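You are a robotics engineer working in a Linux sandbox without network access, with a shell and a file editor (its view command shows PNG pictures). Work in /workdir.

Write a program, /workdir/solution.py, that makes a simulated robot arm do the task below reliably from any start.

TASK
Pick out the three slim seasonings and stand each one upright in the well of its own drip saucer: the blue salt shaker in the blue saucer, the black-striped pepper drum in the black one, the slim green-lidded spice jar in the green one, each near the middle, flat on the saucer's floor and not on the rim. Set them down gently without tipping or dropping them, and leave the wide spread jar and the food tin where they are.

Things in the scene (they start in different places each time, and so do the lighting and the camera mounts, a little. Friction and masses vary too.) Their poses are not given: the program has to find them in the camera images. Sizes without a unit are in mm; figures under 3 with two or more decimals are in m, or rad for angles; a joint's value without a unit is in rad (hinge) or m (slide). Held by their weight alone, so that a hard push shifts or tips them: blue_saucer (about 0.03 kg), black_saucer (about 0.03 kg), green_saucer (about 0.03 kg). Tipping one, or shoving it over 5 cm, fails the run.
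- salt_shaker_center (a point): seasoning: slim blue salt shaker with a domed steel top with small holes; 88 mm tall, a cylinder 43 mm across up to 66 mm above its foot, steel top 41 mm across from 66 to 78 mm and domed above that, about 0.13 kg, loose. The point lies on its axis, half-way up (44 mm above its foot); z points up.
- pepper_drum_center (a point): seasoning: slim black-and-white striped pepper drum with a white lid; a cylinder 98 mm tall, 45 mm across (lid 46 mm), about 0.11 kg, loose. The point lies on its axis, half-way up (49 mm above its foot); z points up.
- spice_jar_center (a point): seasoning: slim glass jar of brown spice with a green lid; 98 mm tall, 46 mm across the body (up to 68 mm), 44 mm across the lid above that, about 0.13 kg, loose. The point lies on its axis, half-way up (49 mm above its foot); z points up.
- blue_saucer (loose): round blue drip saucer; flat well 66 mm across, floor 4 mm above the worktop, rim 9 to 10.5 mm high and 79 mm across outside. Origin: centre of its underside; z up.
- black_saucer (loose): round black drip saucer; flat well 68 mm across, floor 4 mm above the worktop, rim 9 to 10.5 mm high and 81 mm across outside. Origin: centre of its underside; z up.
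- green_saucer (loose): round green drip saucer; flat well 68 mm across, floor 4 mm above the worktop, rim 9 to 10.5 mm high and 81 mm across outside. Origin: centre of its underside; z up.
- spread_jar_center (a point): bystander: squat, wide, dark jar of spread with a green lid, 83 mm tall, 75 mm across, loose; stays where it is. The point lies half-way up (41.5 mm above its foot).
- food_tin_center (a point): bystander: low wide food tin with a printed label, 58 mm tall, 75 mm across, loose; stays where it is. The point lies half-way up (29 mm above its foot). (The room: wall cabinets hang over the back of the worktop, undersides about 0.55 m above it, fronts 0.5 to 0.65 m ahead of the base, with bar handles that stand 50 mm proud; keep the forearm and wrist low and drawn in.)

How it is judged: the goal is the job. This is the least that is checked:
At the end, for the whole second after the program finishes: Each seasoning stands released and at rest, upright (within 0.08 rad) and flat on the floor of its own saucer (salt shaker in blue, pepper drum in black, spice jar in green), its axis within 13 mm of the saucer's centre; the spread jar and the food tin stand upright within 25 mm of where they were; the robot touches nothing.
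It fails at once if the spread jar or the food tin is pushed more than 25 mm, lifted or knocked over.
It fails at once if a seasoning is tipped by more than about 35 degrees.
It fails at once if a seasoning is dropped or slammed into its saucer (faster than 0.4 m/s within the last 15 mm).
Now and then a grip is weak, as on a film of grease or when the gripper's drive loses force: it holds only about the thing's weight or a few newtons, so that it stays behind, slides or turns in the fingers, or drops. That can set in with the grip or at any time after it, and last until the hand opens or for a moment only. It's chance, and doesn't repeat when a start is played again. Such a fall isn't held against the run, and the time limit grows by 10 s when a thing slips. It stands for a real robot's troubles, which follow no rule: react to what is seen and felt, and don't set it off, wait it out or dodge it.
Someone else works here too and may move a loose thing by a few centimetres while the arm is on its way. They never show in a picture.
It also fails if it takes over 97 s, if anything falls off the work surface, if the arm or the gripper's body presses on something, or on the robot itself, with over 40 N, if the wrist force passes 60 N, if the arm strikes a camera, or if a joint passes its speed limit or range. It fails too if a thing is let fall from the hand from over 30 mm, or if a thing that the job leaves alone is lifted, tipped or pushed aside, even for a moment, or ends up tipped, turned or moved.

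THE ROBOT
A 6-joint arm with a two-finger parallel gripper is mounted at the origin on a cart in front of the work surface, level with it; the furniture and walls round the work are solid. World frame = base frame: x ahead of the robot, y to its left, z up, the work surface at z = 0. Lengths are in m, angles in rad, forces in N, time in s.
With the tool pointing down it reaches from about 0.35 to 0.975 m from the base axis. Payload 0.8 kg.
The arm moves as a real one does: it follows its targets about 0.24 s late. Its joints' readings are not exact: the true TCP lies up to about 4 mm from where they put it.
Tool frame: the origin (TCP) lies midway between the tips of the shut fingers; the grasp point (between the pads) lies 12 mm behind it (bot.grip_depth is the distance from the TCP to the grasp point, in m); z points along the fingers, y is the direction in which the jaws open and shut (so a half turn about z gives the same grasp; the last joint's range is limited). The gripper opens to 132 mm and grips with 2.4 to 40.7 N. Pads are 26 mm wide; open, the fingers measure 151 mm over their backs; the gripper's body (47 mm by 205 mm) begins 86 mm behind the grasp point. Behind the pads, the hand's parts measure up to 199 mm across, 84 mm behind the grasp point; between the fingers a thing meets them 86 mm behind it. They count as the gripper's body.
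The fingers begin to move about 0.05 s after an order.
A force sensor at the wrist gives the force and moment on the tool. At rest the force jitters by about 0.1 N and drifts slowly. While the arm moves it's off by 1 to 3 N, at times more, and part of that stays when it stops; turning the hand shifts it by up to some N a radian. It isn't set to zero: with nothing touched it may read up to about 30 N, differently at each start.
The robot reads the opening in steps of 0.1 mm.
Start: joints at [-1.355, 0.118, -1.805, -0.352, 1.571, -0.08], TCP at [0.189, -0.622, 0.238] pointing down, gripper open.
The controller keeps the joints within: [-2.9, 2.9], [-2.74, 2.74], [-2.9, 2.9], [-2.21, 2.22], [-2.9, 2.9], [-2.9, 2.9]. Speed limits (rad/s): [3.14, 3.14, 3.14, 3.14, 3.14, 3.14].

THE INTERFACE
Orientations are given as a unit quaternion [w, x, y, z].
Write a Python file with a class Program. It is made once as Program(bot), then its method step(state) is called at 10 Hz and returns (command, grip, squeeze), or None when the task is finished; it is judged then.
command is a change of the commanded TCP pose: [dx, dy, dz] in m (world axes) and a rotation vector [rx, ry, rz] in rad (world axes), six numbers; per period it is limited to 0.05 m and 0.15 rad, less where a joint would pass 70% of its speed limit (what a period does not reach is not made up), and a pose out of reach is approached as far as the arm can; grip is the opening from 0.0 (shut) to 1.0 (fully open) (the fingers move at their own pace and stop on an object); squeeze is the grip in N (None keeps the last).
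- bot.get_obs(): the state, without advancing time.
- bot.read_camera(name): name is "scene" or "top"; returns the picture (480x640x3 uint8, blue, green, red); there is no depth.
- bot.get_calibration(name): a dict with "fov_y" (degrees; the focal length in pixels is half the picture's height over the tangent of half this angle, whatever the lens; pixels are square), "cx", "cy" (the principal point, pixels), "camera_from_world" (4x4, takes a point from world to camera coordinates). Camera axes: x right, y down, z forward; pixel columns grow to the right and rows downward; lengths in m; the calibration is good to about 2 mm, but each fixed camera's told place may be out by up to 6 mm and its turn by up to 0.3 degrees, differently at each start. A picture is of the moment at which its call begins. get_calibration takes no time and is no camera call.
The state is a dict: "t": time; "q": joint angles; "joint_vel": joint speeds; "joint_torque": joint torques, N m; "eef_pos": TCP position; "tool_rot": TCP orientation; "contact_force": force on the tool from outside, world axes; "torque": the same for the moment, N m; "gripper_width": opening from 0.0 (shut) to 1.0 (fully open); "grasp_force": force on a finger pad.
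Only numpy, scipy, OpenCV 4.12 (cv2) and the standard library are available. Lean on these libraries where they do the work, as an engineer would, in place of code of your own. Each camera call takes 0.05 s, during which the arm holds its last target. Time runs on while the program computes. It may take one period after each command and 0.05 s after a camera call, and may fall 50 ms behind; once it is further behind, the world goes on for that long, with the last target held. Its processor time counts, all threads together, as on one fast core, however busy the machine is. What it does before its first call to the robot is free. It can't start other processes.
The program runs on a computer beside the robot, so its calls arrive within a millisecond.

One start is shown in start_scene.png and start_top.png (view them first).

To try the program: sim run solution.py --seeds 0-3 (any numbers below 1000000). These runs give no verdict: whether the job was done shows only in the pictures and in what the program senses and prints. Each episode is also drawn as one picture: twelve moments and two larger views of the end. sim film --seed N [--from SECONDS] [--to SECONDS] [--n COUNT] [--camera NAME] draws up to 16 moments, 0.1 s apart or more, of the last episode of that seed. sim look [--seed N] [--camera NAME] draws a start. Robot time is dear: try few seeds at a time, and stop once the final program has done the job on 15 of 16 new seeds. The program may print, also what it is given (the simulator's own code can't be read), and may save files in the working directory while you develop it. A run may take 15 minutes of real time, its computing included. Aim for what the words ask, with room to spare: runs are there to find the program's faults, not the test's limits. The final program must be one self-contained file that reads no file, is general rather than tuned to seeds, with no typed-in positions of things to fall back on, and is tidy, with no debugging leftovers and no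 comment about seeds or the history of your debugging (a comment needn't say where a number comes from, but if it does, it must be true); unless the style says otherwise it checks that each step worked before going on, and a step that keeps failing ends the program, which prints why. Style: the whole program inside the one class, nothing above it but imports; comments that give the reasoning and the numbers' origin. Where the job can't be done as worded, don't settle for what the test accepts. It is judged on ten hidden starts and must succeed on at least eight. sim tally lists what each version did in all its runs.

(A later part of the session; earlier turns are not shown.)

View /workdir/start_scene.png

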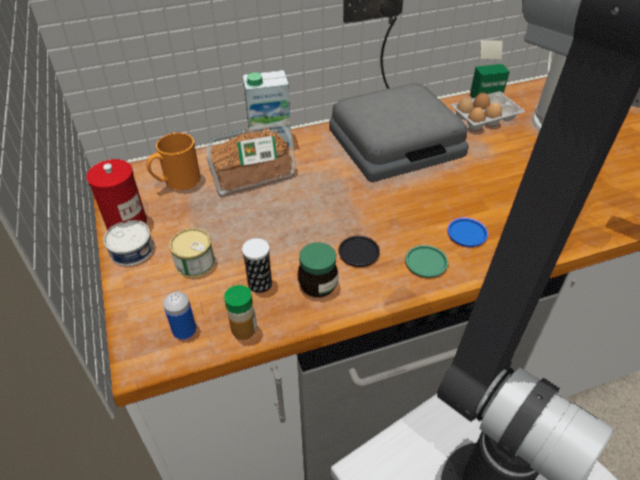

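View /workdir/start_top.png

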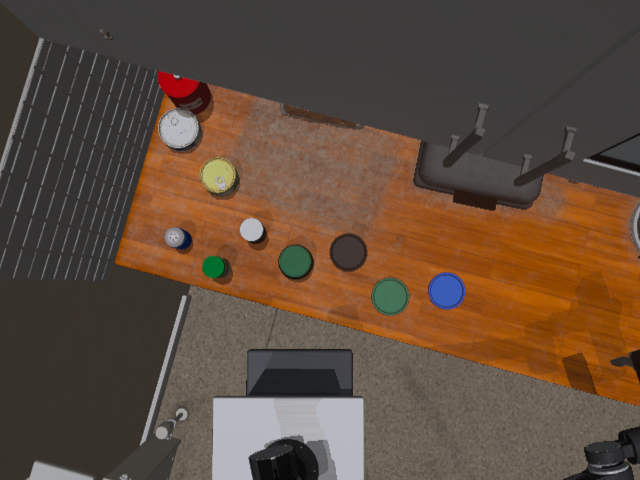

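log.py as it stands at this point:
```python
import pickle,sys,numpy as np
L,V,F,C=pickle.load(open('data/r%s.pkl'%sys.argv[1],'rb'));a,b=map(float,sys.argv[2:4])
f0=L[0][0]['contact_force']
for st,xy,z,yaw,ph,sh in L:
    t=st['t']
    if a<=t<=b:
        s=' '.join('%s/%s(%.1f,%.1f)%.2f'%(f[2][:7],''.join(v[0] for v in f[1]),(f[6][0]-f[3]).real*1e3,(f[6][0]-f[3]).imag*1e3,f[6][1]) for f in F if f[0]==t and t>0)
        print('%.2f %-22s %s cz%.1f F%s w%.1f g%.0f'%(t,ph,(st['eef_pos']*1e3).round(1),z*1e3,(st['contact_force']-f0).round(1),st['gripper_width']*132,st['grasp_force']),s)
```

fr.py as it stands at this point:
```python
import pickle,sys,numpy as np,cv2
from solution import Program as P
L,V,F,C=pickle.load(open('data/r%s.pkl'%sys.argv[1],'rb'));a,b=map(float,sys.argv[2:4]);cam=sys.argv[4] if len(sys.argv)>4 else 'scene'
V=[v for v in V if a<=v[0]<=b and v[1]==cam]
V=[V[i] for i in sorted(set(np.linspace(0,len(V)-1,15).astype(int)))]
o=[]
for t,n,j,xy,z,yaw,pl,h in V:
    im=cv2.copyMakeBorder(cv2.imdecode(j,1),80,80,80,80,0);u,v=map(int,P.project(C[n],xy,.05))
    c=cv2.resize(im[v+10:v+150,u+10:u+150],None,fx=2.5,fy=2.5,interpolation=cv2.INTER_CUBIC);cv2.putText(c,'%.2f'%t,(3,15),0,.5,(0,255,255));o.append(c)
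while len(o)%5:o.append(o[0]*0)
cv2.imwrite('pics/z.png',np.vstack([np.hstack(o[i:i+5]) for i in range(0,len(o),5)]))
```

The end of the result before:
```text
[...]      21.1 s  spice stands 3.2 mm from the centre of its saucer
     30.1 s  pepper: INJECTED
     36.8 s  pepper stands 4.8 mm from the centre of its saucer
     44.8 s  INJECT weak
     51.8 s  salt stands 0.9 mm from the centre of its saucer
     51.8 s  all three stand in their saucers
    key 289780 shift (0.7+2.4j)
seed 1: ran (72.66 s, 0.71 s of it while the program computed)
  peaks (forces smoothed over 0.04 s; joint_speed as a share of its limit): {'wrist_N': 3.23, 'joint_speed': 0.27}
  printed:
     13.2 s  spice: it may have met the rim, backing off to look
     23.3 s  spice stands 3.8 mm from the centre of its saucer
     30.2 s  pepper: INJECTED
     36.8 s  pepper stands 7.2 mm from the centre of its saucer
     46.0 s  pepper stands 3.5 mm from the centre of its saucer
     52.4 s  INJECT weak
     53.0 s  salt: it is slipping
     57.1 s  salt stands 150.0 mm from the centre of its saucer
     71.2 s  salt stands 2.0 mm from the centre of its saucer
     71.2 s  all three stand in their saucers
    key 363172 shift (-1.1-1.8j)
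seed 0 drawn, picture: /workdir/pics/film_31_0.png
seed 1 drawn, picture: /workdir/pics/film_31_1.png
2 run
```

```bash
cd /workdir; python3 log.py 363172 52.2 54.8|cut -c1-150; python3 log.py 363172 29.8 34.8 |cut -c1-150|awk 'NR%2'; python3 log.py 289780 44.7 50 |cut -c1-150|awk 'NR%2'; python3 fr.py 363172 52 70
```

View /workdir/pics/film_31_1.png

```text
52.23 deliver/deliver/carry  [ 546.8 -128.3   64.5] cz64.1 F[ 0.3  0.3 -1.8] w42.2 g25 salt/s(-0.3,0.6)0.60 salt/s(-0.3,0.6)0.60
52.38 deliver/deliver/carry  [ 542.3 -145.7   64.5] cz64.1 F[ 0.2  0.8 -1.4] w42.2 g25 salt/s(-0.8,0.3)0.51 salt/s(-0.8,0.3)0.51
52.53 deliver/deliver/carry  [ 537.4 -162.6   64.7] cz64.1 F[ 0.5  0.3 -1.8] w42.5 g2 pepper/t(0.0,0.0)0.00 pepper/t(0.0,0.0)0.00 spice/t(0.0,0.0)0.00
52.68 deliver/deliver/carry  [ 526.4 -177.8   64.7] cz64.1 F[-0.   0.1 -1.8] w42.5 g2 salt/s(0.9,-0.5)0.38 salt/s(0.9,-0.5)0.38
52.83 deliver/deliver/carry  [ 514.7 -193.    66.6] cz64.1 F[ 0.7  0.7 -0.2] w42.8 g0 salt/s(-4.6,5.2)0.29 salt/s(-14.4,15.5)0.40
52.98 put_aside/set_down/settle/wait [ 501.8 -202.6   65.5] cz64.1 F[0.4 0.8 0. ] w42.7 g0 salt/s(3.1,-2.6)0.30 salt/s(-14.9,15.6)0.51
53.13 put_aside/set_down/settle/wait [ 489.3 -216.4   65.3] cz64.1 F[-0.2  0.9  0.2] w42.7 g0 
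53.23 put_aside/set_down/settle/wait [ 482.8 -225.    65.1] cz64.1 F[ 0.6  0.5 -0.3] w42.7 g0 
53.33 put_aside/set_down/settle/wait [ 478.8 -230.    64.9] cz64.1 F[-0.2  0.1  0.4] w42.7 g0 
53.43 put_aside/set_down/settle/wait [ 478.7 -229.3   64.8] cz64.1 F[-0.3 -0.1  0.2] w42.7 g0 
53.53 put_aside/set_down/settle/wait [ 478.8 -228.6   64.8] cz64.1 F[-0.1  0.1  0.2] w42.7 g0 
53.63 put_aside/set_down/settle/wait [ 479.1 -228.    64.7] cz64.1 F[-0.1  0.   0.1] w42.7 g0 
53.73 put_aside/set_down/settle/wait [ 479.2 -227.7   64.7] cz64.1 F[-0.3 -0.   0.3] w42.7 g0 
53.83 put_aside/set_down/rest_force/wait [ 479.7 -226.6   64.6] cz64.1 F[-0.1  0.   0.2] w42.7 g0 
53.93 put_aside/set_down/rest_force/wait [ 479.9 -226.1   64.6] cz64.1 F[-0.2 -0.2  0.3] w42.7 g0 
54.03 put_aside/set_down     [ 480.2 -225.6   64.6] cz63.1 F[-0.3 -0.2  0.2] w42.7 g0 
54.13 put_aside/set_down     [ 480.3 -225.3   64.6] cz62.1 F[-0.2 -0.1  0.3] w42.7 g0 
54.23 put_aside/set_down     [ 480.4 -225.2   64.6] cz61.1 F[-0.3 -0.1  0.4] w42.8 g0 
54.33 put_aside/set_down     [ 480.5 -225.2   64.6] cz60.1 F[-0.3  0.   0.4] w42.8 g0 
54.43 put_aside/set_down     [ 480.7 -225.1   64.7] cz59.1 F[-0.4  0.1  0.2] w42.8 g0 
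54.53 put_aside/set_down     [ 481.1 -225.1   64.4] cz58.1 F[-0.4  0.2  0.4] w42.8 g0 
54.63 put_aside/set_down     [ 481.4 -225.4   63.3] cz57.1 F[-0.7  0.3  1.2] w42.8 g1 
54.73 put_aside/set_down     [ 481.6 -225.6   62.2] cz62.2 F[-0.8  0.3  2.3] w42.8 g1 
29.88 deliver/deliver/carry  [516.1 -49.6  66. ] cz64.1 F[ 1.   0.6 -1. ] w44.4 g25 salt/t(0.0,0.0)0.00 salt/t(0.0,0.0)0.00 black s/t(1.4,0.4)0.51 bla
30.18 put_aside/move         [492.8 -80.3  64.7] cz67.2 F[-0.2  1.  -1.5] w44.4 g25 
30.38 put_aside/move         [478.8 -96.1  65.8] cz76.1 F[ 0.1  1.  -1.3] w44.4 g25 
30.58 put_aside/move         [476.3 -96.   72.6] cz76.1 F[ 0.6  0.5 -1. ] w44.4 g25 
30.78 put_aside/move         [473.2 -95.9  76.1] cz76.1 F[-0.1  0.7 -0.9] w44.4 g25 
30.98 put_aside/move         [ 464.4 -100.2   76.4] cz76.1 F[ 0.5  0.3 -1.4] w44.4 g25 
31.18 put_aside/set_down/settle/wait [ 454.4 -110.6   76.5] cz76.1 F[-0.   0.4 -1.2] w44.4 g25 
31.38 put_aside/set_down/rest_force/wait [ 450.8 -115.1   76.6] cz76.1 F[ 0.   0.5 -1. ] w44.4 g25 
31.58 put_aside/set_down     [ 450.3 -115.2   76.6] cz74.1 F[ 0.2  0.6 -1.4] w44.4 g25 
31.78 put_aside/set_down     [ 450.2 -113.4   76.1] cz72.1 F[ 0.1  0.7 -1.2] w44.4 g25 
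31.98 put_aside/set_down     [ 451.6 -112.3   76. ] cz70.1 F[ 0.2  0.6 -1.2] w44.4 g25 
32.18 put_aside/set_down     [ 451.2 -111.5   72.6] cz68.1 F[ 0.   0.6 -1.2] w44.4 g25 
32.38 put_aside/set_down     [ 451.1 -111.4   70. ] cz66.1 F[ 0.1  0.6 -1.3] w44.4 g25 
32.58 put_aside/set_down     [ 451.1 -111.5   67.8] cz64.1 F[ 0.   0.6 -1.1] w44.4 g25 
32.78 put_aside/set_down     [ 451.1 -111.5   65.8] cz62.1 F[-0.1  0.6 -0.9] w44.4 g25 
32.98 put_aside/set_down     [ 451.1 -111.6   63.8] cz60.1 F[ 0.1  0.6 -0.9] w44.4 g25 
33.18 put_aside/set_down     [ 451.1 -111.6   61.8] cz58.1 F[ 0.1  0.4 -0.9] w44.4 g25 
33.38 put_aside/set_down     [ 451.1 -111.5   59.8] cz56.1 F[-0.1  0.5 -1.2] w44.4 g25 
33.58 put_aside/set_down     [ 451.1 -111.6   57.8] cz54.1 F[-0.1  0.7 -1.1] w44.4 g25 
33.78 put_aside/set_down     [ 451.1 -111.6   55.8] cz52.1 F[ 0.2  0.5 -1.2] w44.4 g25 
33.98 put_aside/set_down     [ 451.1 -111.6   53.8] cz50.1 F[ 0.1  0.5 -1.2] w44.4 g25 
34.18 put_aside/set_down     [ 451.1 -111.6   51.8] cz48.1 F[ 0.1  0.5 -1.2] w44.4 g25 
34.38 put_aside/set_down     [ 451.5 -111.7   50.2] cz50.2 F[-1.1  0.9  1.2] w44.4 g25 
34.58 let_go/wait            [ 451.9 -112.1   49.7] cz50.2 F[0.2 0.4 0. ] w48.9 g0 
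34.78 inspect/travel/move    [ 450.8 -111.6   48.9] cz58.5 F[-0.2  0.3 -0.4] w81.4 g0 
44.77 deliver/deliver/carry  [ 543.4 -163.3   64.6] cz64.1 F[-0.5  0.5 -2. ] w42.3 g25 pepper/t(0.0,0.0)0.00 pepper/t(0.0,0.0)0.00 spice/t(0.0,0.0)0.0
45.08 deliver/deliver/carry  [ 520.5 -192.8   64.3] cz64.1 F[-0.2  0.  -1.2] w43.0 g2 salt/s(0.0,-0.7)0.42 salt/s(0.0,-0.7)0.42
45.38 deliver/deliver/carry  [ 495.4 -218.    64.7] cz64.1 F[-0.2  0.3 -2.3] w43.0 g2 pepper/t(0.0,0.0)0.00 pepper/t(0.0,0.0)0.00 spice/t(-0.1,0.1)0.9
45.67 deliver/deliver/carry  [ 474.2 -245.3   64.7] cz64.1 F[-0.4  0.4 -1.8] w43.0 g2 salt/s(-1.0,1.0)0.61 salt/s(-1.0,1.0)0.61
45.98 deliver/deliver/carry  [ 453.8 -275.8   64.6] cz64.1 F[-0.1  0.2 -2. ] w43.0 g2 pepper/t(0.0,0.0)0.00 pepper/t(0.0,0.0)0.00 spice/t(-0.0,-0.0)0.
46.27 deliver/deliver/carry  [ 429.3 -303.2   64.6] cz64.1 F[ 0.3 -0.  -1.8] w43.0 g2 salt/s(-0.6,0.4)0.58 salt/s(-0.6,0.4)0.58
46.58 deliver/deliver/carry  [ 406.8 -325.    64.6] cz64.1 F[-0.2  0.5 -1.3] w43.0 g2 pepper/t(-0.0,0.1)0.98 blue sa/t(-1.8,-0.6)0.19 blue sa/t(-1.8,-
46.88 deliver/deliver/carry  [ 396.9 -331.9   64.6] cz64.1 F[-0.3  0.9 -1.7] w43.0 g2 salt/s(0.9,2.0)0.61 salt/s(0.9,2.0)0.61
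47.17 deliver/deliver/set_down/settle/wait [ 390.4 -336.4   64.6] cz64.1 F[-0.3  0.5 -1.5] w43.0 g2 blue sa/ts(0.7,-0.6)0.42 blue sa/ts(0.7,-0.6)0.42 
47.48 deliver/deliver/set_down/rest_force/wait [ 389.7 -336.8   64.6] cz64.1 F[-0.4  0.5 -1.5] w43.0 g2 
47.67 deliver/deliver/set_down [ 389.6 -336.9   64.6] cz62.1 F[-0.2  0.5 -1.6] w43.0 g2 
47.88 deliver/deliver/set_down [ 389.8 -337.2   64.7] cz60.1 F[-0.1  0.8 -1.6] w43.0 g2 
48.08 deliver/deliver/set_down [ 390.3 -337.6   64.6] cz58.1 F[-0.2  0.5 -1.5] w43.0 g2 
48.27 deliver/deliver/set_down [ 389.7 -337.1   61. ] cz56.1 F[-0.5  0.3 -1.6] w43.0 g2 
48.48 deliver/deliver/set_down [ 389.6 -337.    58.1] cz54.1 F[-0.1  0.5 -1.6] w43.0 g2 
48.67 deliver/deliver/set_down [ 389.6 -336.9   55.9] cz52.1 F[-0.1  0.2 -1.5] w43.0 g2 
48.88 deliver/deliver/set_down [ 389.6 -336.9   53.8] cz50.1 F[-0.4  0.5 -1.5] w43.0 g2 
49.08 deliver/deliver/set_down [ 389.6 -336.9   51.8] cz48.1 F[-0.2  0.2 -1.3] w43.0 g2 
49.27 deliver/deliver/set_down [ 390.  -337.4   50.4] cz46.1 F[-0.2  0.4 -1. ] w43.0 g2 
49.48 let_go/wait            [ 391.1 -338.7   50.3] cz50.4 F[-1.3  1.5  3.4] w43.0 g2 
49.67 let_go/wait            [ 390.3 -336.8   48.6] cz50.4 F[-0.2  0.3 -0.1] w65.2 g0 
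49.88 inspect/travel/move    [ 389.6 -336.3   48. ] cz78.4 F[-0.3  0.3 -0.2] w83.6 g0
```

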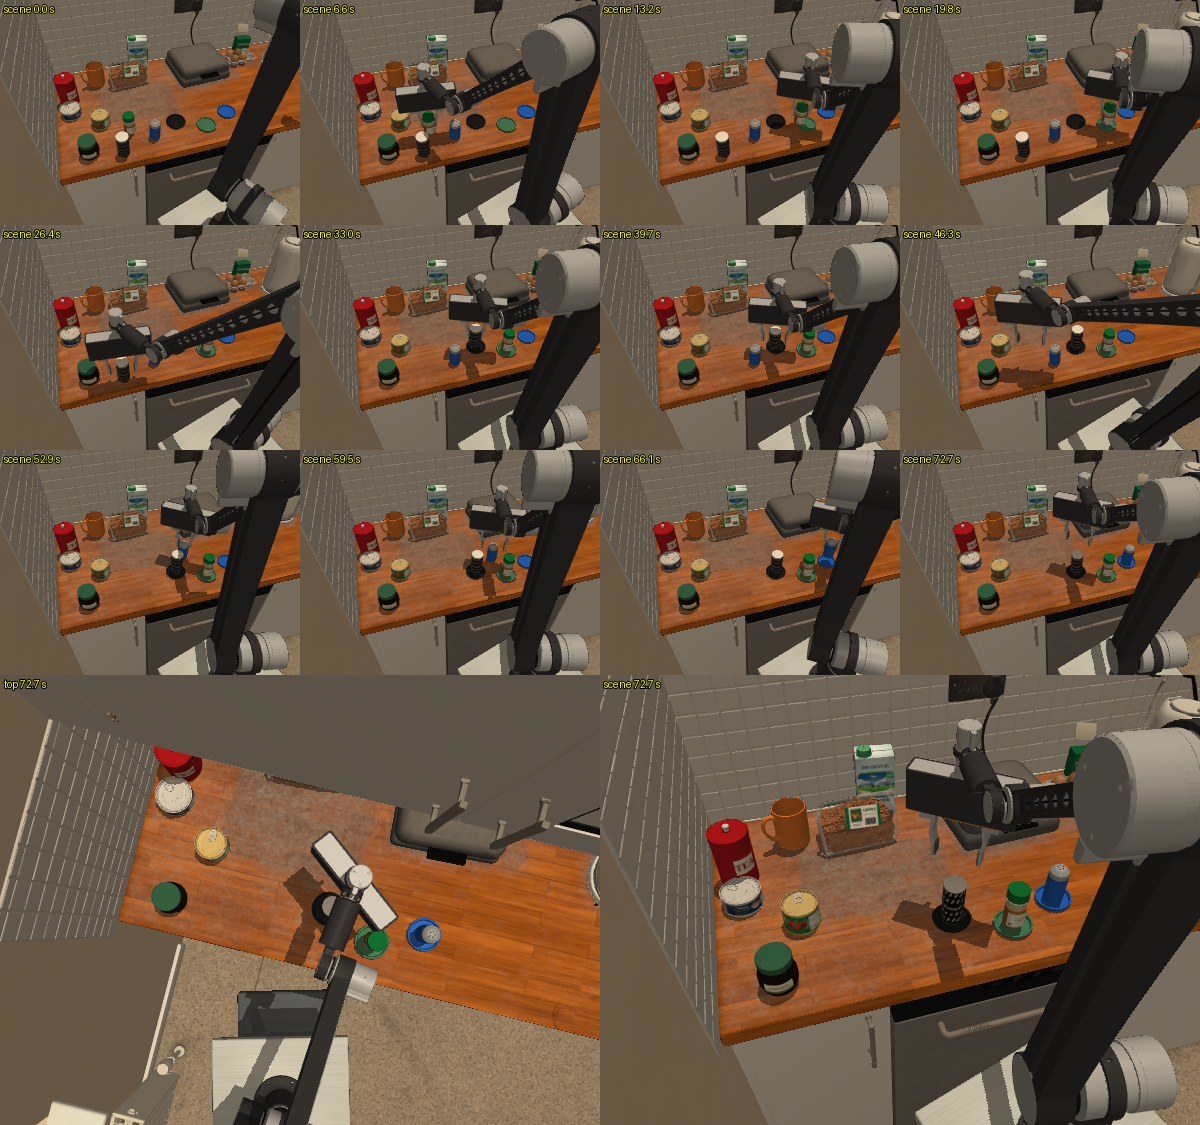

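```bash
cd /workdir; python3 log.py 363172 25.5 30.2 | grep 'pepper/' | cut -c1-150;python3 log.py 363172 36.5 37 | cut -c60-400; cat solution.py; awk 'length>120' solution.py
```

```text
25.63 pick/straddle/move     [422.1 138.2  84. ] cz49.1 F[ 0.   0.2 -0.4] w84.0 g0 pepper/s(0.8,-0.6)0.83
25.78 pick/straddle/move     [422.1 138.2  69.8] cz45.5 F[-0.2  0.7 -0.8] w84.0 g0 pepper/s(0.7,-0.6)0.82
25.93 pick/straddle/settle/wait [421.6 138.1  57.7] cz45.5 F[ 0.3  0.8 -0.3] w84.0 g0 pepper/s(0.7,-0.7)0.78
26.28 pick/wait              [421.  138.   47.1] cz45.5 F[ 0.2  0.7 -0.4] w84.0 g0 pepper/s(0.2,-0.5)0.68 pepper/s(0.2,-0.5)0.68
26.73 pick/move              [420.8 137.6  46.1] cz48.4 F[-0.1  0.5  0.1] w44.4 g25 pepper/s(-0.1,0.9)0.67
27.48 deliver/deliver/carry  [418.8 137.8  61.7] cz64.1 F[ 0.2  0.7 -1.2] w44.4 g25 pepper/s(-0.2,0.1)0.68 pepper/s(-0.2,0.1)0.68
27.63 deliver/deliver/carry  [419.5 137.9  63.2] cz64.1 F[ 0.1  0.6 -1.4] w44.4 g25 pepper/s(-0.2,0.1)0.69 pepper/s(-0.2,0.1)0.69
27.78 deliver/deliver/carry  [421.3 138.3  64.8] cz64.1 F[-0.2  0.8 -1.3] w44.4 g25 pepper/s(-0.3,0.0)0.68 pepper/s(-0.3,0.0)0.68
27.93 deliver/deliver/carry  [425.9 135.1  67. ] cz64.1 F[ 0.1  0.6 -0.8] w44.4 g25 pepper/s(-0.2,0.1)0.66 pepper/s(-0.2,0.1)0.66
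28.23 deliver/deliver/carry  [441.5 119.1  66.9] cz64.1 F[ 0.2  0.5 -1.1] w44.4 g25 pepper/s(-0.4,0.0)0.66 pepper/s(-0.4,0.0)0.66
28.38 deliver/deliver/carry  [453.4 107.4  66.2] cz64.1 F[-0.1  0.  -1.1] w44.4 g25 pepper/s(-0.5,0.3)0.66 pepper/s(-0.5,0.3)0.66
28.53 deliver/deliver/carry  [466.1  93.6  65.3] cz64.1 F[ 0.5  0.4 -0.5] w44.4 g25 pepper/s(-0.4,0.2)0.66 pepper/s(-0.4,0.2)0.66
28.83 deliver/deliver/carry  [491.7  67.1  64.7] cz64.1 F[ 0.2  0.9 -1.1] w44.4 g25 pepper/s(-0.7,0.2)0.67 pepper/s(-0.7,0.2)0.67
28.98 deliver/deliver/carry  [503.7  54.   64.9] cz64.1 F[-0.   0.7 -1.1] w44.4 g25 pepper/s(-0.5,0.1)0.67 pepper/s(-0.5,0.1)0.67
29.13 deliver/deliver/carry  [513.2  39.2  65. ] cz64.1 F[ 0.3  0.5 -1.2] w44.4 g25 pepper/s(-0.4,0.1)0.68 pepper/s(-0.4,0.1)0.68
29.43 deliver/deliver/carry  [519.8   3.   64.6] cz64.1 F[ 0.3  0.8 -1.4] w44.4 g25 pepper/s(-0.4,0.4)0.72
29.58 deliver/deliver/carry  [520.  -13.9  64.6] cz64.1 F[ 0.8  0.5 -1.6] w44.4 g25 pepper/s(-0.7,0.3)0.65 pepper/s(-0.7,0.3)0.65
29.73 deliver/deliver/carry  [519.2 -31.8  64.6] cz64.1 F[ 0.3  1.2 -1.2] w44.4 g25 pepper/s(-0.6,0.4)0.62 pepper/s(-0.6,0.4)0.62
30.03 deliver/deliver/carry  [504.4 -65.9  64.5] cz64.1 F[ 0.5  0.7 -1.6] w44.4 g25 pepper/s(-0.4,1.0)0.60 pepper/s(-0.4,1.0)0.60
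0 F[-0.5  0.6 -0.7] w84.0 g0 
0 F[0.2 0.6 0.5] w84.0 g0 
 F[ 0.4  0.5 -0.6] w84.0 g0 pepper/ts(-0.2,1.3)0.99 salt/ts(-0.1,-0.2)0.79 pepper/ts(0.0,0.0)0.99 spice/ts(-0.0,0.0)0.97 spread /ts(-0.2,0.3)0.93 food ti/ts(-0.1,0.2)0.71 blue sa/ts(-0.0,0.1)0.98 black s/ts(0.2,-0.3)0.96 green s/ts(0.0,0.0)0.92
 F[ 0.1  0.5 -0.1] w84.0 g0 
from types import SimpleNamespace

import cv2
import numpy as np
from scipy import ndimage, optimize, sparse
from scipy.sparse.csgraph import dijkstra
from scipy.spatial.transform import Rotation


class Program:
    """Stands three seasonings in their saucers.

    Everything is found by matching its known outline in both cameras. Each
    seasoning is gripped from above and carried just clear of the worktop,
    round the other things, so that it has no height to fall from. Cameras,
    fingers and wrist force are watched all the way; when anything is amiss the
    seasoning is set down, and the job is planned anew from a fresh look.

    The job is a generator that yields one command per period. Places on the
    worktop are complex numbers x + iy; yaw is the bearing of the jaw axis.
    """

    # Outer radius and height are from the task. `mark` is the plain-coloured
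    # part that is looked for: (colour, radius, lower z, upper z). Lid sizes that
    # the task does not give were fitted to pictures. `side` is the colour below
    # the mark, where that stands out from the wood.
    THINGS = {
        "salt": dict(radius=0.0215, height=0.088, mark=("pale", 0.0205, 0.066, 0.080), side="blue"),
        "pepper": dict(radius=0.023, height=0.098, mark=("pale", 0.023, 0.095, 0.098), side="black"),
        "spice": dict(radius=0.023, height=0.098, mark=("green", 0.022, 0.080, 0.098)),
        "spread jar": dict(radius=0.0375, height=0.083, mark=("green", 0.033, 0.067, 0.082)),
        "food tin": dict(radius=0.0375, height=0.058, mark=("yellow", 0.036, 0.056, 0.058)),
        "blue saucer": dict(radius=0.0395, height=0.0105, mark=("blue", 0.0395, 0.005, 0.010)),
        "black saucer": dict(radius=0.0405, height=0.0105, mark=("dark", 0.0405, 0.005, 0.010)),
        "green saucer": dict(radius=0.0405, height=0.0105, mark=("green", 0.0405, 0.005, 0.010)),
    }
    SAUCER_OF = {"salt": "blue saucer", "pepper": "black saucer", "spice": "green saucer"}
    SAUCERS = tuple(SAUCER_OF.values())
    WELL_FLOOR = 0.004

    # The hand, from the task: full opening, and half sizes of its body.
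    FULL_OPENING = 0.132
    BODY_LONG, BODY_WIDE = 0.1025, 0.0235
    OPENING = 0.084      # 19 mm to spare each side of the widest seasoning
    SQUEEZE = 25.0       # N, some twenty times a seasoning's weight
    GRASP_HEIGHT = 0.057  # above the centre of mass, pads still on the bodies
    HOVER = 0.130        # TCP height: 28 mm over a seasoning standing in a saucer
    LIFT = 0.018         # foot height in the carry: 7.5 mm over a saucer's rim
    MIN_REACH = 0.37     # the task's 0.35 m, and a margin

    CELL = 0.005         # of the worktop map
    SEEN, CLEAR = 0.42, 0.70   # share of an outline that matches in a partial, a clear view
    CENTRED = 0.007      # accepted distance from a saucer's centre; 13 mm is allowed
    TRIES = 4            # per seasoning

    def __init__(self, bot):
        self.bot = bot
        self.cameras = {name: self.camera_model(name) for name in ("top", "scene")}
        self.grasp_z = self.GRASP_HEIGHT - bot.grip_depth
        self.opening = self.OPENING
        self.places = {}     # where each thing was last seen
        self.held = self.grip = None
        self.shift = 0j      # from a place as the cameras see it to the arm's own reading
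        # The map covers the arm's reach ahead of the base.
        xs, ys = np.arange(0.25, 0.80, self.CELL), np.arange(-0.60, 0.60, self.CELL)
        self.grid = xs[:, None] + 1j * ys
        self.job = self.run()

    def step(self, state):
        self.state = state
        try:
            return next(self.job), self.opening / self.FULL_OPENING, self.SQUEEZE
        except StopIteration:
            return None
        except RuntimeError as reason:
            print(f"Stopped: {reason}")
            return None

    def report(self, text):
        print(f"{self.state['t']:5.1f} s  {text}")

    # ---------------------------------------------------------------- seeing

    def camera_model(self, name):
        told = self.bot.get_calibration(name)
        focal = 240 / np.tan(np.radians(told["fov_y"]) / 2)
        lens = np.array([[focal, 0, told["cx"]], [0, focal, told["cy"]], [0, 0, 1]])
        return self.mounted(lens, np.linalg.inv(told["camera_from_world"]))

    @staticmethod
    def mounted(lens, pose):
        return SimpleNamespace(lens=lens, pose=pose, place=complex(*pose[:2, 3]),
                               matrix=(lens @ np.linalg.inv(pose)[:3]).astype(np.float32))

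    @staticmethod
    def project(camera, xy, z):
        """Pixel columns and rows of the points at places xy and heights z."""
        xy, z = np.asarray(xy, np.complex64), np.asarray(z, np.float32)
        u, v, w = (a * xy.real + b * xy.imag + (c * z + d) for a, b, c, d in camera.matrix)
        return u / w, v / w

    def picture(self, name):
        """A picture, with the arm's pose at the moment it was taken."""
        state = self.bot.get_obs()
        image = self.bot.read_camera(name)
        if name == "scene":
            # Wipes out the pepper drum's white flecks, which would pass for edges.
            image = cv2.morphologyEx(image, cv2.MORPH_OPEN, np.ones((5, 5), np.uint8))
        image = image.astype(np.float32) + 10   # keeps ratios steady in the darkest pixels
        return SimpleNamespace(name=name, image=image, log=cv2.log(image), colours={},
                               xy=complex(*state["eef_pos"][:2]), z=state["eef_pos"][2],
                               yaw=self.yaw_of(state), joints=state["q"])

    def pictures(self):
        return [self.picture(name) for name in self.cameras]

    @staticmethod
    def colour(view, name):
        """How well each pixel fits a colour, 0 to 1.

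        Channel ratios hold through shade and dim light. The bounds were read
        off pictures under differing lighting.
        """
        def ramp(value, zero, one):
            return np.clip((value - zero) / (one - zero), 0, 1)

        def grey():
            return ramp(b / r, 0.52, 0.66) * ramp(np.maximum(g, b) / r, 1.4, 1.25)

        if name not in view.colours:
            b, g, r = cv2.split(view.image)
            view.colours[name] = {
                "blue": lambda: ramp(b / np.maximum(r, g), 1.15, 1.35),
                "green": lambda: ramp(g / np.maximum(r, b), 1.05, 1.17),
                "yellow": lambda: ramp(g / r, 0.70, 0.78) * ramp(b / g, 0.88, 0.78) * ramp(g / r, 1.2, 1.1),
                "pale": lambda: grey() * ramp(g, 60, 85),
                "dark": lambda: grey() * ramp(g, 125, 100),
                "black": lambda: grey() * ramp(g, 95, 75),
            }[name]()
        return view.colours[name]

    @staticmethod
    def circle(count):
        return np.exp(2j * np.pi * (np.arange(count) + 0.5) / count)

    def cover(self, mask, camera, xy, z):
        """Blanks, in a mask, the picture of the convex body with these corners."""
        u, v = (axis.ravel() for axis in self.project(camera, *np.broadcast_arrays(xy, z)))
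        cv2.fillConvexPoly(mask, cv2.convexHull(np.rint(np.c_[u, v]).astype(np.int32)), 0)

    def cover_robot(self, mask, view):
        """Blanks the arm and the hand's body.

        Link lengths were fitted to joint and TCP readings, thicknesses to pictures.
        """
        camera = self.cameras[view.name]
        turn, lean, bend = view.joints[:3]
        # In the arm's own plane, as reach + i * height.
        shoulder = 0.207j
        elbow = shoulder + 0.4255j * np.exp(-1j * lean)
        wrist = elbow + 0.464j * np.exp(-1j * (lean - bend))
        for ends, radius, sides in (([shoulder, elbow], 0.033, [0.045, 0.086]),
                                    ([elbow], 0.045, [-0.02, 0.132]),
                                    ([elbow, wrist], 0.025, [0.0, 0.04]),
                                    ([wrist], 0.032, [-0.05, 0.075]),
                                    ([wrist, wrist + 0.162], 0.03, [0.02, 0.084])):
            profile = (np.c_[ends] + radius * self.circle(12)).ravel()
            self.cover(mask, camera, (profile.real + 1j * np.c_[sides]) * np.exp(1j * turn), profile.imag)
        corners = self.BODY_LONG * np.array([1, 1, -1, -1]) + self.BODY_WIDE * np.array([1j, -1j, 1j, -1j])
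        self.cover(mask, camera, view.xy - self.shift + corners * np.exp(1j * view.yaw),
                   view.z + np.c_[[0.096, 0.18]])

    def unhidden(self, view, name, near):
        """Mask of the pixels where neither the robot nor another thing hides `name`."""
        camera = self.cameras[view.name]
        mask = np.ones(view.image.shape[:2], np.float32)
        self.cover_robot(mask, view)
        for other, place in self.places.items():
            if other == name or other in self.SAUCERS:
                continue
            foot, thing = 0.0, self.THINGS[other]
            if other == self.held:
                place, foot = view.xy - self.grip.offset, view.z - self.grip.z
            # From above nothing stands behind another thing, so all look-alikes can be blanked.
            if name in self.SAUCERS or view.name == "top" or abs(place - camera.place) < abs(near - camera.place):
                self.cover(mask, camera, place + thing["radius"] * self.circle(16),
                           foot + np.c_[[0, thing["height"]]])
        return mask

    def outline(self, name, oblique):
        """A thing's outline in parts: (colour, points, heights, outward probe steps).

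        It is laid out for a camera on the positive real axis, which sees the
        near half of a cylinder's lower edge and the far half of its upper.
        """
        thing, ring = self.THINGS[name], self.circle(28)
        colour, radius, low, high = thing["mark"]
        # From above, the sides are too thin and dark to count.
        parts = [(colour, radius, ring, np.where(oblique & (ring.real > 0), low, high))]
        if oblique and "side" in thing:
            near = ring[ring.real > 0.3]
            normals = np.r_[near, np.repeat([1j, -1j], 6)]
            heights = np.r_[np.full(len(near), 0.003), np.tile(np.linspace(0.005, low - 0.005, 6), 2)]
            parts.append((thing["side"], thing["radius"], normals, heights))
        # A step spans the blur of an edge, 1.5 to 2 pixels; the oblique view is foreshortened.
        along, across = (0.0048, 0.0033) if oblique else (0.0028, 0.0028)
        return [(c, r * n, z, along * n.real + 1j * across * n.imag) for c, r, n, z in parts]

    def probe(self, view, image, places, points, z):
        """Samples an image at outline points (columns) laid round each place (rows)."""
        camera = self.cameras[view.name]
        centres = np.reshape(places, (-1, 1)).astype(np.complex64)
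        facing = np.exp(1j * np.angle(camera.place - centres))
        pixels = self.project(camera, centres + facing * points.astype(np.complex64), z)
        return cv2.remap(image, *pixels, cv2.INTER_LINEAR)

    def match(self, view, name, places, foot):
        """How well each outline point (columns) shows as an edge of the right colour."""
        hits = []
        for colour, points, z, out in self.outline(name, view.name == "scene"):
            inside, outside = (self.probe(view, view.log, places, points + step, z + foot) for step in (-out, out))
            contrast = np.einsum("ijk,ijk->ij", inside - outside, inside - outside)
            # Saturates, so that a few strong edges cannot outvote a whole outline.
            edge = contrast / (contrast + 0.12)
            hits.append(edge * self.probe(view, self.colour(view, colour), places, points - 1.4 * out, z + foot))
        return np.hstack(hits)

    def in_sight(self, view, name, places, foot, mask):
        """Which outline points (columns) are not hidden."""
        return np.hstack([self.probe(view, mask, places, points + 0.5 * out, z + foot)
                          for _, points, z, out in self.outline(name, view.name == "scene")])

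    def find(self, views, name, near, reach, foot=0.0):
        """The best place for a thing within `reach` of `near`, and its best view's score."""
        sights = [(view, self.unhidden(view, name, near)) for view in views]
        if name in self.SAUCER_OF:
            # Half a seasoning is easily mimicked by a finger or a saucer's edge.
            sights = [(v, mask) for v, mask in sights if self.in_sight(v, name, near, foot, mask).mean() > 0.58]
< truncated lines 262-518 >
...(old if new is None else new for old, new in zip(start, (xy, z, yaw)))
        periods = max(np.hypot(abs(xy - xy0), z - z0) / stride, abs(yaw - yaw0) / 0.13)
        # The easing curve peaks at 1.5 times its mean speed.
        for u in np.linspace(0, 1, int(np.ceil(1.5 * periods)) + 1)[1:]:
            share = u * u * (3 - 2 * u)
            yield self.command(self.between(xy0, xy, share), z0 + (z - z0) * share, yaw0 + (yaw - yaw0) * share)
            trouble = alarm()
            if trouble:
                yield self.brake()
                return trouble
        return None

    def travel(self, xy, yaw):
        """Moves at hover height. Near a wall the hand turns only where it has room to."""
        if self.z < self.HOVER:
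            yield from self.move(z=self.HOVER, stride=0.025)
            yield from self.settle(0.012)
        shares = np.linspace(0, 1, 21)
        way = self.between(self.xy, xy, shares)
        room = [self.body_room(point, self.yaw + (yaw - self.yaw) * share)[0] for point, share in zip(way, shares)]
        if min(room) < min(room[0], room[-1], 0.025) - 0.004:
            yield from self.move(way[np.minimum(self.lookup(self.to_tall, way), 0.13).argmax()])
            yield from self.move(yaw=yaw)
        yield from self.move(xy, self.HOVER, yaw)
        yield from self.settle()

    def settle(self, tolerance=0.002):
        """Waits for the lagging arm to come to rest at its target."""
        for _ in range(12):
            yield from self.wait(1)
            xy, z = self.tcp()
            if np.hypot(abs(xy - self.xy), z - self.z) < tolerance:
                return
        if np.hypot(abs(xy - self.xy), z - self.z) > tolerance + 0.006:
            raise RuntimeError("the arm does not reach its target")

    def rest_force(self):
        """The wrist's reading at rest; it has no zero of its own."""
        readings = []
        for _ in range(2):
            yield from self.wait(1)
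            readings.append(self.state["contact_force"])
        return np.mean(readings, axis=0)

    def bumped(self, rest):
        # Above the 1 to 3 N that motion alone causes.
        return np.linalg.norm(self.state["contact_force"] - rest) > 5.0

    # --------------------------------------------------------------- the job

    def run(self):
        # Commands add to the arm's target, which begins at the task's start pose.
        self.xy, self.z, self.yaw = 0.189 - 0.622j, 0.238, self.yaw_of(self.state)
        self.survey()
        tries = dict.fromkeys(self.SAUCER_OF, 0)
        done = set()
        while len(done) < len(self.SAUCER_OF):
            # The one with the easiest way out goes first and clears the way for the rest.
            name = min(sorted(set(self.SAUCER_OF) - done), key=lambda n: self.route(n, self.places[n])[0])
            if tries[name] == self.TRIES:
                raise RuntimeError(f"the {name} is not in its saucer after {self.TRIES} tries")
            tries[name] += 1
            trouble = (yield from self.pick(name)) or (yield from self.deliver(name))
            if trouble:
                self.report(f"{name}: {trouble}")
                yield from self.put_aside()
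            yield from self.let_go()
            released = self.places[name]
            yield from self.inspect(name)
            # With its foot on the rim it leans inwards, and its lid alone may look
            # centred. The lid then lies 12 mm or more from where it was released.
            upright = abs(self.places[name] - released) < 0.008
            self.report(f"{name} stands {1000 * self.miss(name):.1f} mm from the centre of its saucer")
            if upright and self.miss(name) < self.CENTRED:
                done.add(name)
            done = {other for other in done if self.miss(other) < self.CENTRED + 0.002}
        self.report("all three stand in their saucers")

    def miss(self, name):
        return abs(self.places[name] - self.places[self.SAUCER_OF[name]])

    def pick(self, name):
        """Grips and lifts a seasoning. Returns what went wrong, if anything."""
        for _ in range(5):
            if (yield from self.straddle(name)):
                break
            self.report(f"{name}: something has moved, aiming again")
        else:
            return "the fingers could not get round it"
        empty = self.state["contact_force"][2]
        self.opening = 0.0
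        for _ in range(12):
            before = self.width()
            yield from self.wait(1)
            if before < self.OPENING - 0.01 and abs(before - self.width()) < 0.0003:
                break
        if abs(self.width() - 2 * self.THINGS[name]["radius"]) > 0.005:
            return f"the fingers shut to {1000 * self.width():.0f} mm"

        # The fingers have centred it along the jaw axis, so whatever offset the
        # camera shows in that direction is the camera's and the arm's own error.
        xy, z = self.tcp()
        foot, jaws = self.foot_height(name), np.exp(1j * self.yaw)
        offset = xy - self.places[name]
        seen, score = self.find([self.picture("scene")], name, self.places[name], 0.009, foot)
        if score >= self.SEEN:
            offset += jaws * ((xy - seen - offset) / jaws).real
            self.shift += 0.7 * jaws * ((offset - self.shift) / jaws).real
        self.held = name
        self.grip = SimpleNamespace(width=self.width(), z=z - foot, offset=offset, first_offset=offset, seen=False)

        trouble = yield from self.move(z=self.grip.z + self.LIFT, stride=0.008, alarm=self.feel_grip)
        if trouble:
            return trouble
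        yield from self.settle(0.003)
        trouble = self.feel_grip() or self.watch_grip(self.picture("scene"))
        if not trouble and not self.grip.seen:
            # Out of the camera's sight, its weight of over 1 N must show at the wrist.
            if (yield from self.rest_force())[2] > empty - 0.4:
                return "it stayed behind"
        return trouble

    def straddle(self, name):
        """Brings the open fingers down round a seasoning; false if things moved meanwhile."""
        aim = self.places[name]
        yaw, room = self.choose_yaw(name, aim)
        if room < 0.004:
            raise RuntimeError(f"there is no room for the hand round the {name}")
        yield from self.travel(aim + self.shift, yaw)
        self.track_near(self.pictures(), aim)
        if abs(self.places[name] - aim) > 0.005 or self.hand_room(name, aim, np.array([yaw])).min() < min(room, 0.02) - 0.005:
            return False
        rest = self.state["contact_force"]

        def alarm():
            seen, score = self.refind([self.picture("scene")], name, aim, 0.06, foot)
            if score >= self.SEEN and abs(seen - aim) > 0.009:
                self.places[name] = seen
                return True
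            return self.bumped(rest)

        foot = self.foot_height(name)
        if (yield from self.move(z=self.grasp_z + foot, stride=0.018, alarm=alarm)):
            return False
        yield from self.settle()
        return not alarm()

    def feel_grip(self):
        """What the fingers say is wrong with the grip, if anything."""
        if abs(self.width() - self.grip.width) > 0.003:
            return "it has shifted between the fingers"
        if self.state["grasp_force"] < 0.4 * self.SQUEEZE:
            return "the grip has gone weak"
        return None

    def watch_grip(self, view):
        """What the side camera says is wrong with the grip, if anything."""
        grip = self.grip
        seen, score = self.refind([view], self.held, view.xy - grip.offset, 0.03, view.z - grip.z)
        grip.seen = score >= self.SEEN
        if not grip.seen:
            return None
        # Sliding down, tilting and staying behind all move its picture off the hand's.
        offset = view.xy - seen
        if abs(offset - grip.offset) > 0.008 or abs(offset - grip.first_offset) > 0.011:
            return "it is slipping"
        # Smaller changes are the camera's and the arm's errors varying along the way.
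        # Its saucer, being of its own colour, would bias them.
        if score >= 0.55 and abs(seen - self.places[self.SAUCER_OF[self.held]]) > 0.07:
            grip.offset += 0.2 * (offset - grip.offset)
        return None

    def deliver(self, name):
        """Carries the held seasoning to its saucer and lowers it in. Returns what went wrong."""
        saucer = self.SAUCER_OF[name]
        lift, checked = self.LIFT, False
        for _ in range(6):
            _, points, clearance = self.route(name, self.xy - self.grip.offset)
            # Where no low route is wide enough it goes over the top.
            z = self.grip.z + (lift if clearance > 0.006 else self.HOVER - 0.01)
            trouble = yield from self.carry(points, z, self.choose_yaw(name, points[-1])[0])
            if trouble:
                return trouble
            if abs(self.xy - self.grip.offset - self.places[saucer]) > 0.003:
                continue
            height, aloft = yield from self.set_down()
            # The floor is 4 mm up and the rim 9 to 10.5; higher still, it has slid in the fingers.
            if checked or not 0.007 < height < 0.013:
                return None
            self.report(f"{name}: it may have met the rim, backing off to look")
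            lift, checked = self.LIFT + height - self.WELL_FLOOR, True
            yield from self.move(z=self.grip.z + lift, stride=0.008)
            yield from self.settle()
            if (yield from self.rest_force())[2] > aloft + 0.6:
                return "it stayed behind"
            trouble = yield from self.carry(points[::-1][:26], max(z, self.z), self.yaw)
            if trouble:
                return trouble
        return "things keep moving"

    def carry(self, points, z, yaw):
        """Takes the held seasoning along a route. Ends early on trouble or if something is moved."""
        saucer = self.SAUCER_OF[self.held]
        planned_for = dict(self.places)
        if z > self.z + 0.001:
            yield from self.move(z=z, stride=0.02)
            yield from self.settle(0.004)
        z = self.z
        along = np.r_[0, abs(np.diff(points)).cumsum()]
        rest = self.state["contact_force"]
        covered = stride = period = 0
        while covered < along[-1] or abs(self.yaw - yaw) > 1e-6:
            # 18 mm a period, with a picture in each, is 0.12 m/s: too slow to topple it should it land.
            stride = min(stride + 0.004, 0.018, 0.003 + 0.25 * max(along[-1] - covered, 0))
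            covered += stride
            turn = self.yaw + np.clip(yaw - self.yaw, -0.08, 0.08)
            now, turned = self.body_room(self.tcp()[0], [self.yaw, turn])
            if turned < min(0.025, now) and covered < along[-1]:
                turn = self.yaw   # not until the wall is further off
            yield self.command(np.interp(covered, along, points) + self.grip.offset, z, turn)
            period += 1
            if self.bumped(rest):
                yield self.brake()
                return "it met something"
            trouble = self.feel_grip()
            if period % 4:
                trouble = trouble or self.watch_grip(self.picture("scene"))
            else:
                self.track_near([self.picture("top")], self.tcp()[0], saucer)
            # Left alone, the target brings the arm to a smoother stop than pulling it back would.
            if trouble or any(abs(self.places[name] - place) > 0.01 for name, place in planned_for.items()):
                return trouble
        yield from self.settle()
        top, scene = self.pictures()
        self.track([top, scene], saucer)
        return self.feel_grip() or self.watch_grip(scene)

    def set_down(self):
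        """Lowers until the wrist feels the seasoning land.

        Returns its foot's height then, and the upward force felt beforehand.
        """
        if self.z > self.grip.z + 2 * self.LIFT:
            rest = self.state["contact_force"]
            yield from self.move(z=self.grip.z + self.LIFT, stride=0.01, alarm=lambda: self.bumped(rest))
        yield from self.settle()
        aloft = (yield from self.rest_force())[2]
        # At 10 mm/s the lagging arm presses with only a few newtons before it stops.
        while self.z > self.grip.z - 0.004 and self.state["contact_force"][2] < aloft + 1.5:
            yield self.command(self.xy, self.z - 0.001, self.yaw)
        height = self.tcp()[1] - self.grip.z
        yield self.brake()
        return height, aloft

    def put_aside(self):
        """After trouble, stands what is still between the fingers on the nearest level spot."""
        if not self.held or self.width() < self.grip.width - 0.008:
            return
        here, own = self.xy - self.grip.offset, self.places[self.SAUCER_OF[self.held]]
        # Across a rim it could topple: it has to be in its own well or clear of all saucers.
        spots = np.r_[here, own, self.grid.ravel()]
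        level = ((abs(spots - own) < 0.006)
                 | np.all([abs(spots - self.places[saucer]) > 0.068 for saucer in self.SAUCERS], axis=0))
        fit = level & (self.room(spots, self.held) > 0.055) & (self.lookup(self.to_edge, spots) > 0.025)
        spot = spots[fit][abs(spots[fit] - here).argmin()]
        if abs(spot - here) > 0.003 and self.z > self.grip.z + self.LIFT / 2:
            yield from self.move(z=self.z + 0.012, stride=0.008)   # in case it has slid down
            yield from self.move(spot + self.grip.offset, stride=0.008)
        yield from self.set_down()

    def let_go(self):
        """Opens the hand, and notes where that leaves the seasoning."""
        if self.held:
            self.places[self.held] = self.tcp()[0] - self.grip.offset
        self.opening, self.held = self.OPENING, None
        for _ in range(15):
            yield from self.wait(1)
            if self.width() > self.OPENING - 0.008:
                return
        raise RuntimeError("the hand does not open")

    def inspect(self, name):
        """Swings the hand aside and looks where everything now stands."""
        # Leftwards uncovers the most for both cameras; rightwards if the wall is near.
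        for swing in (0.42, -0.42, 0.7, -0.7):
            spot = self.places[name] * np.exp(1j * swing)
            spot *= max(1, (self.MIN_REACH + 0.03) / abs(spot))
            if self.lookup(self.to_tall, spot)[0] < 0.13:
                continue
            yield from self.travel(spot, self.yaw)
            views = self.pictures()
            seen = self.track(views, name, reach=0.12)
            for other in self.THINGS:
                self.track(views, other)
            if seen:
                return
        raise RuntimeError(f"the {name} is not to be seen standing upright")
        if abs(self.places[name] - aim) > 0.005 or self.hand_room(name, aim, np.array([yaw])).min() < min(room, 0.02) - 0.005:
```

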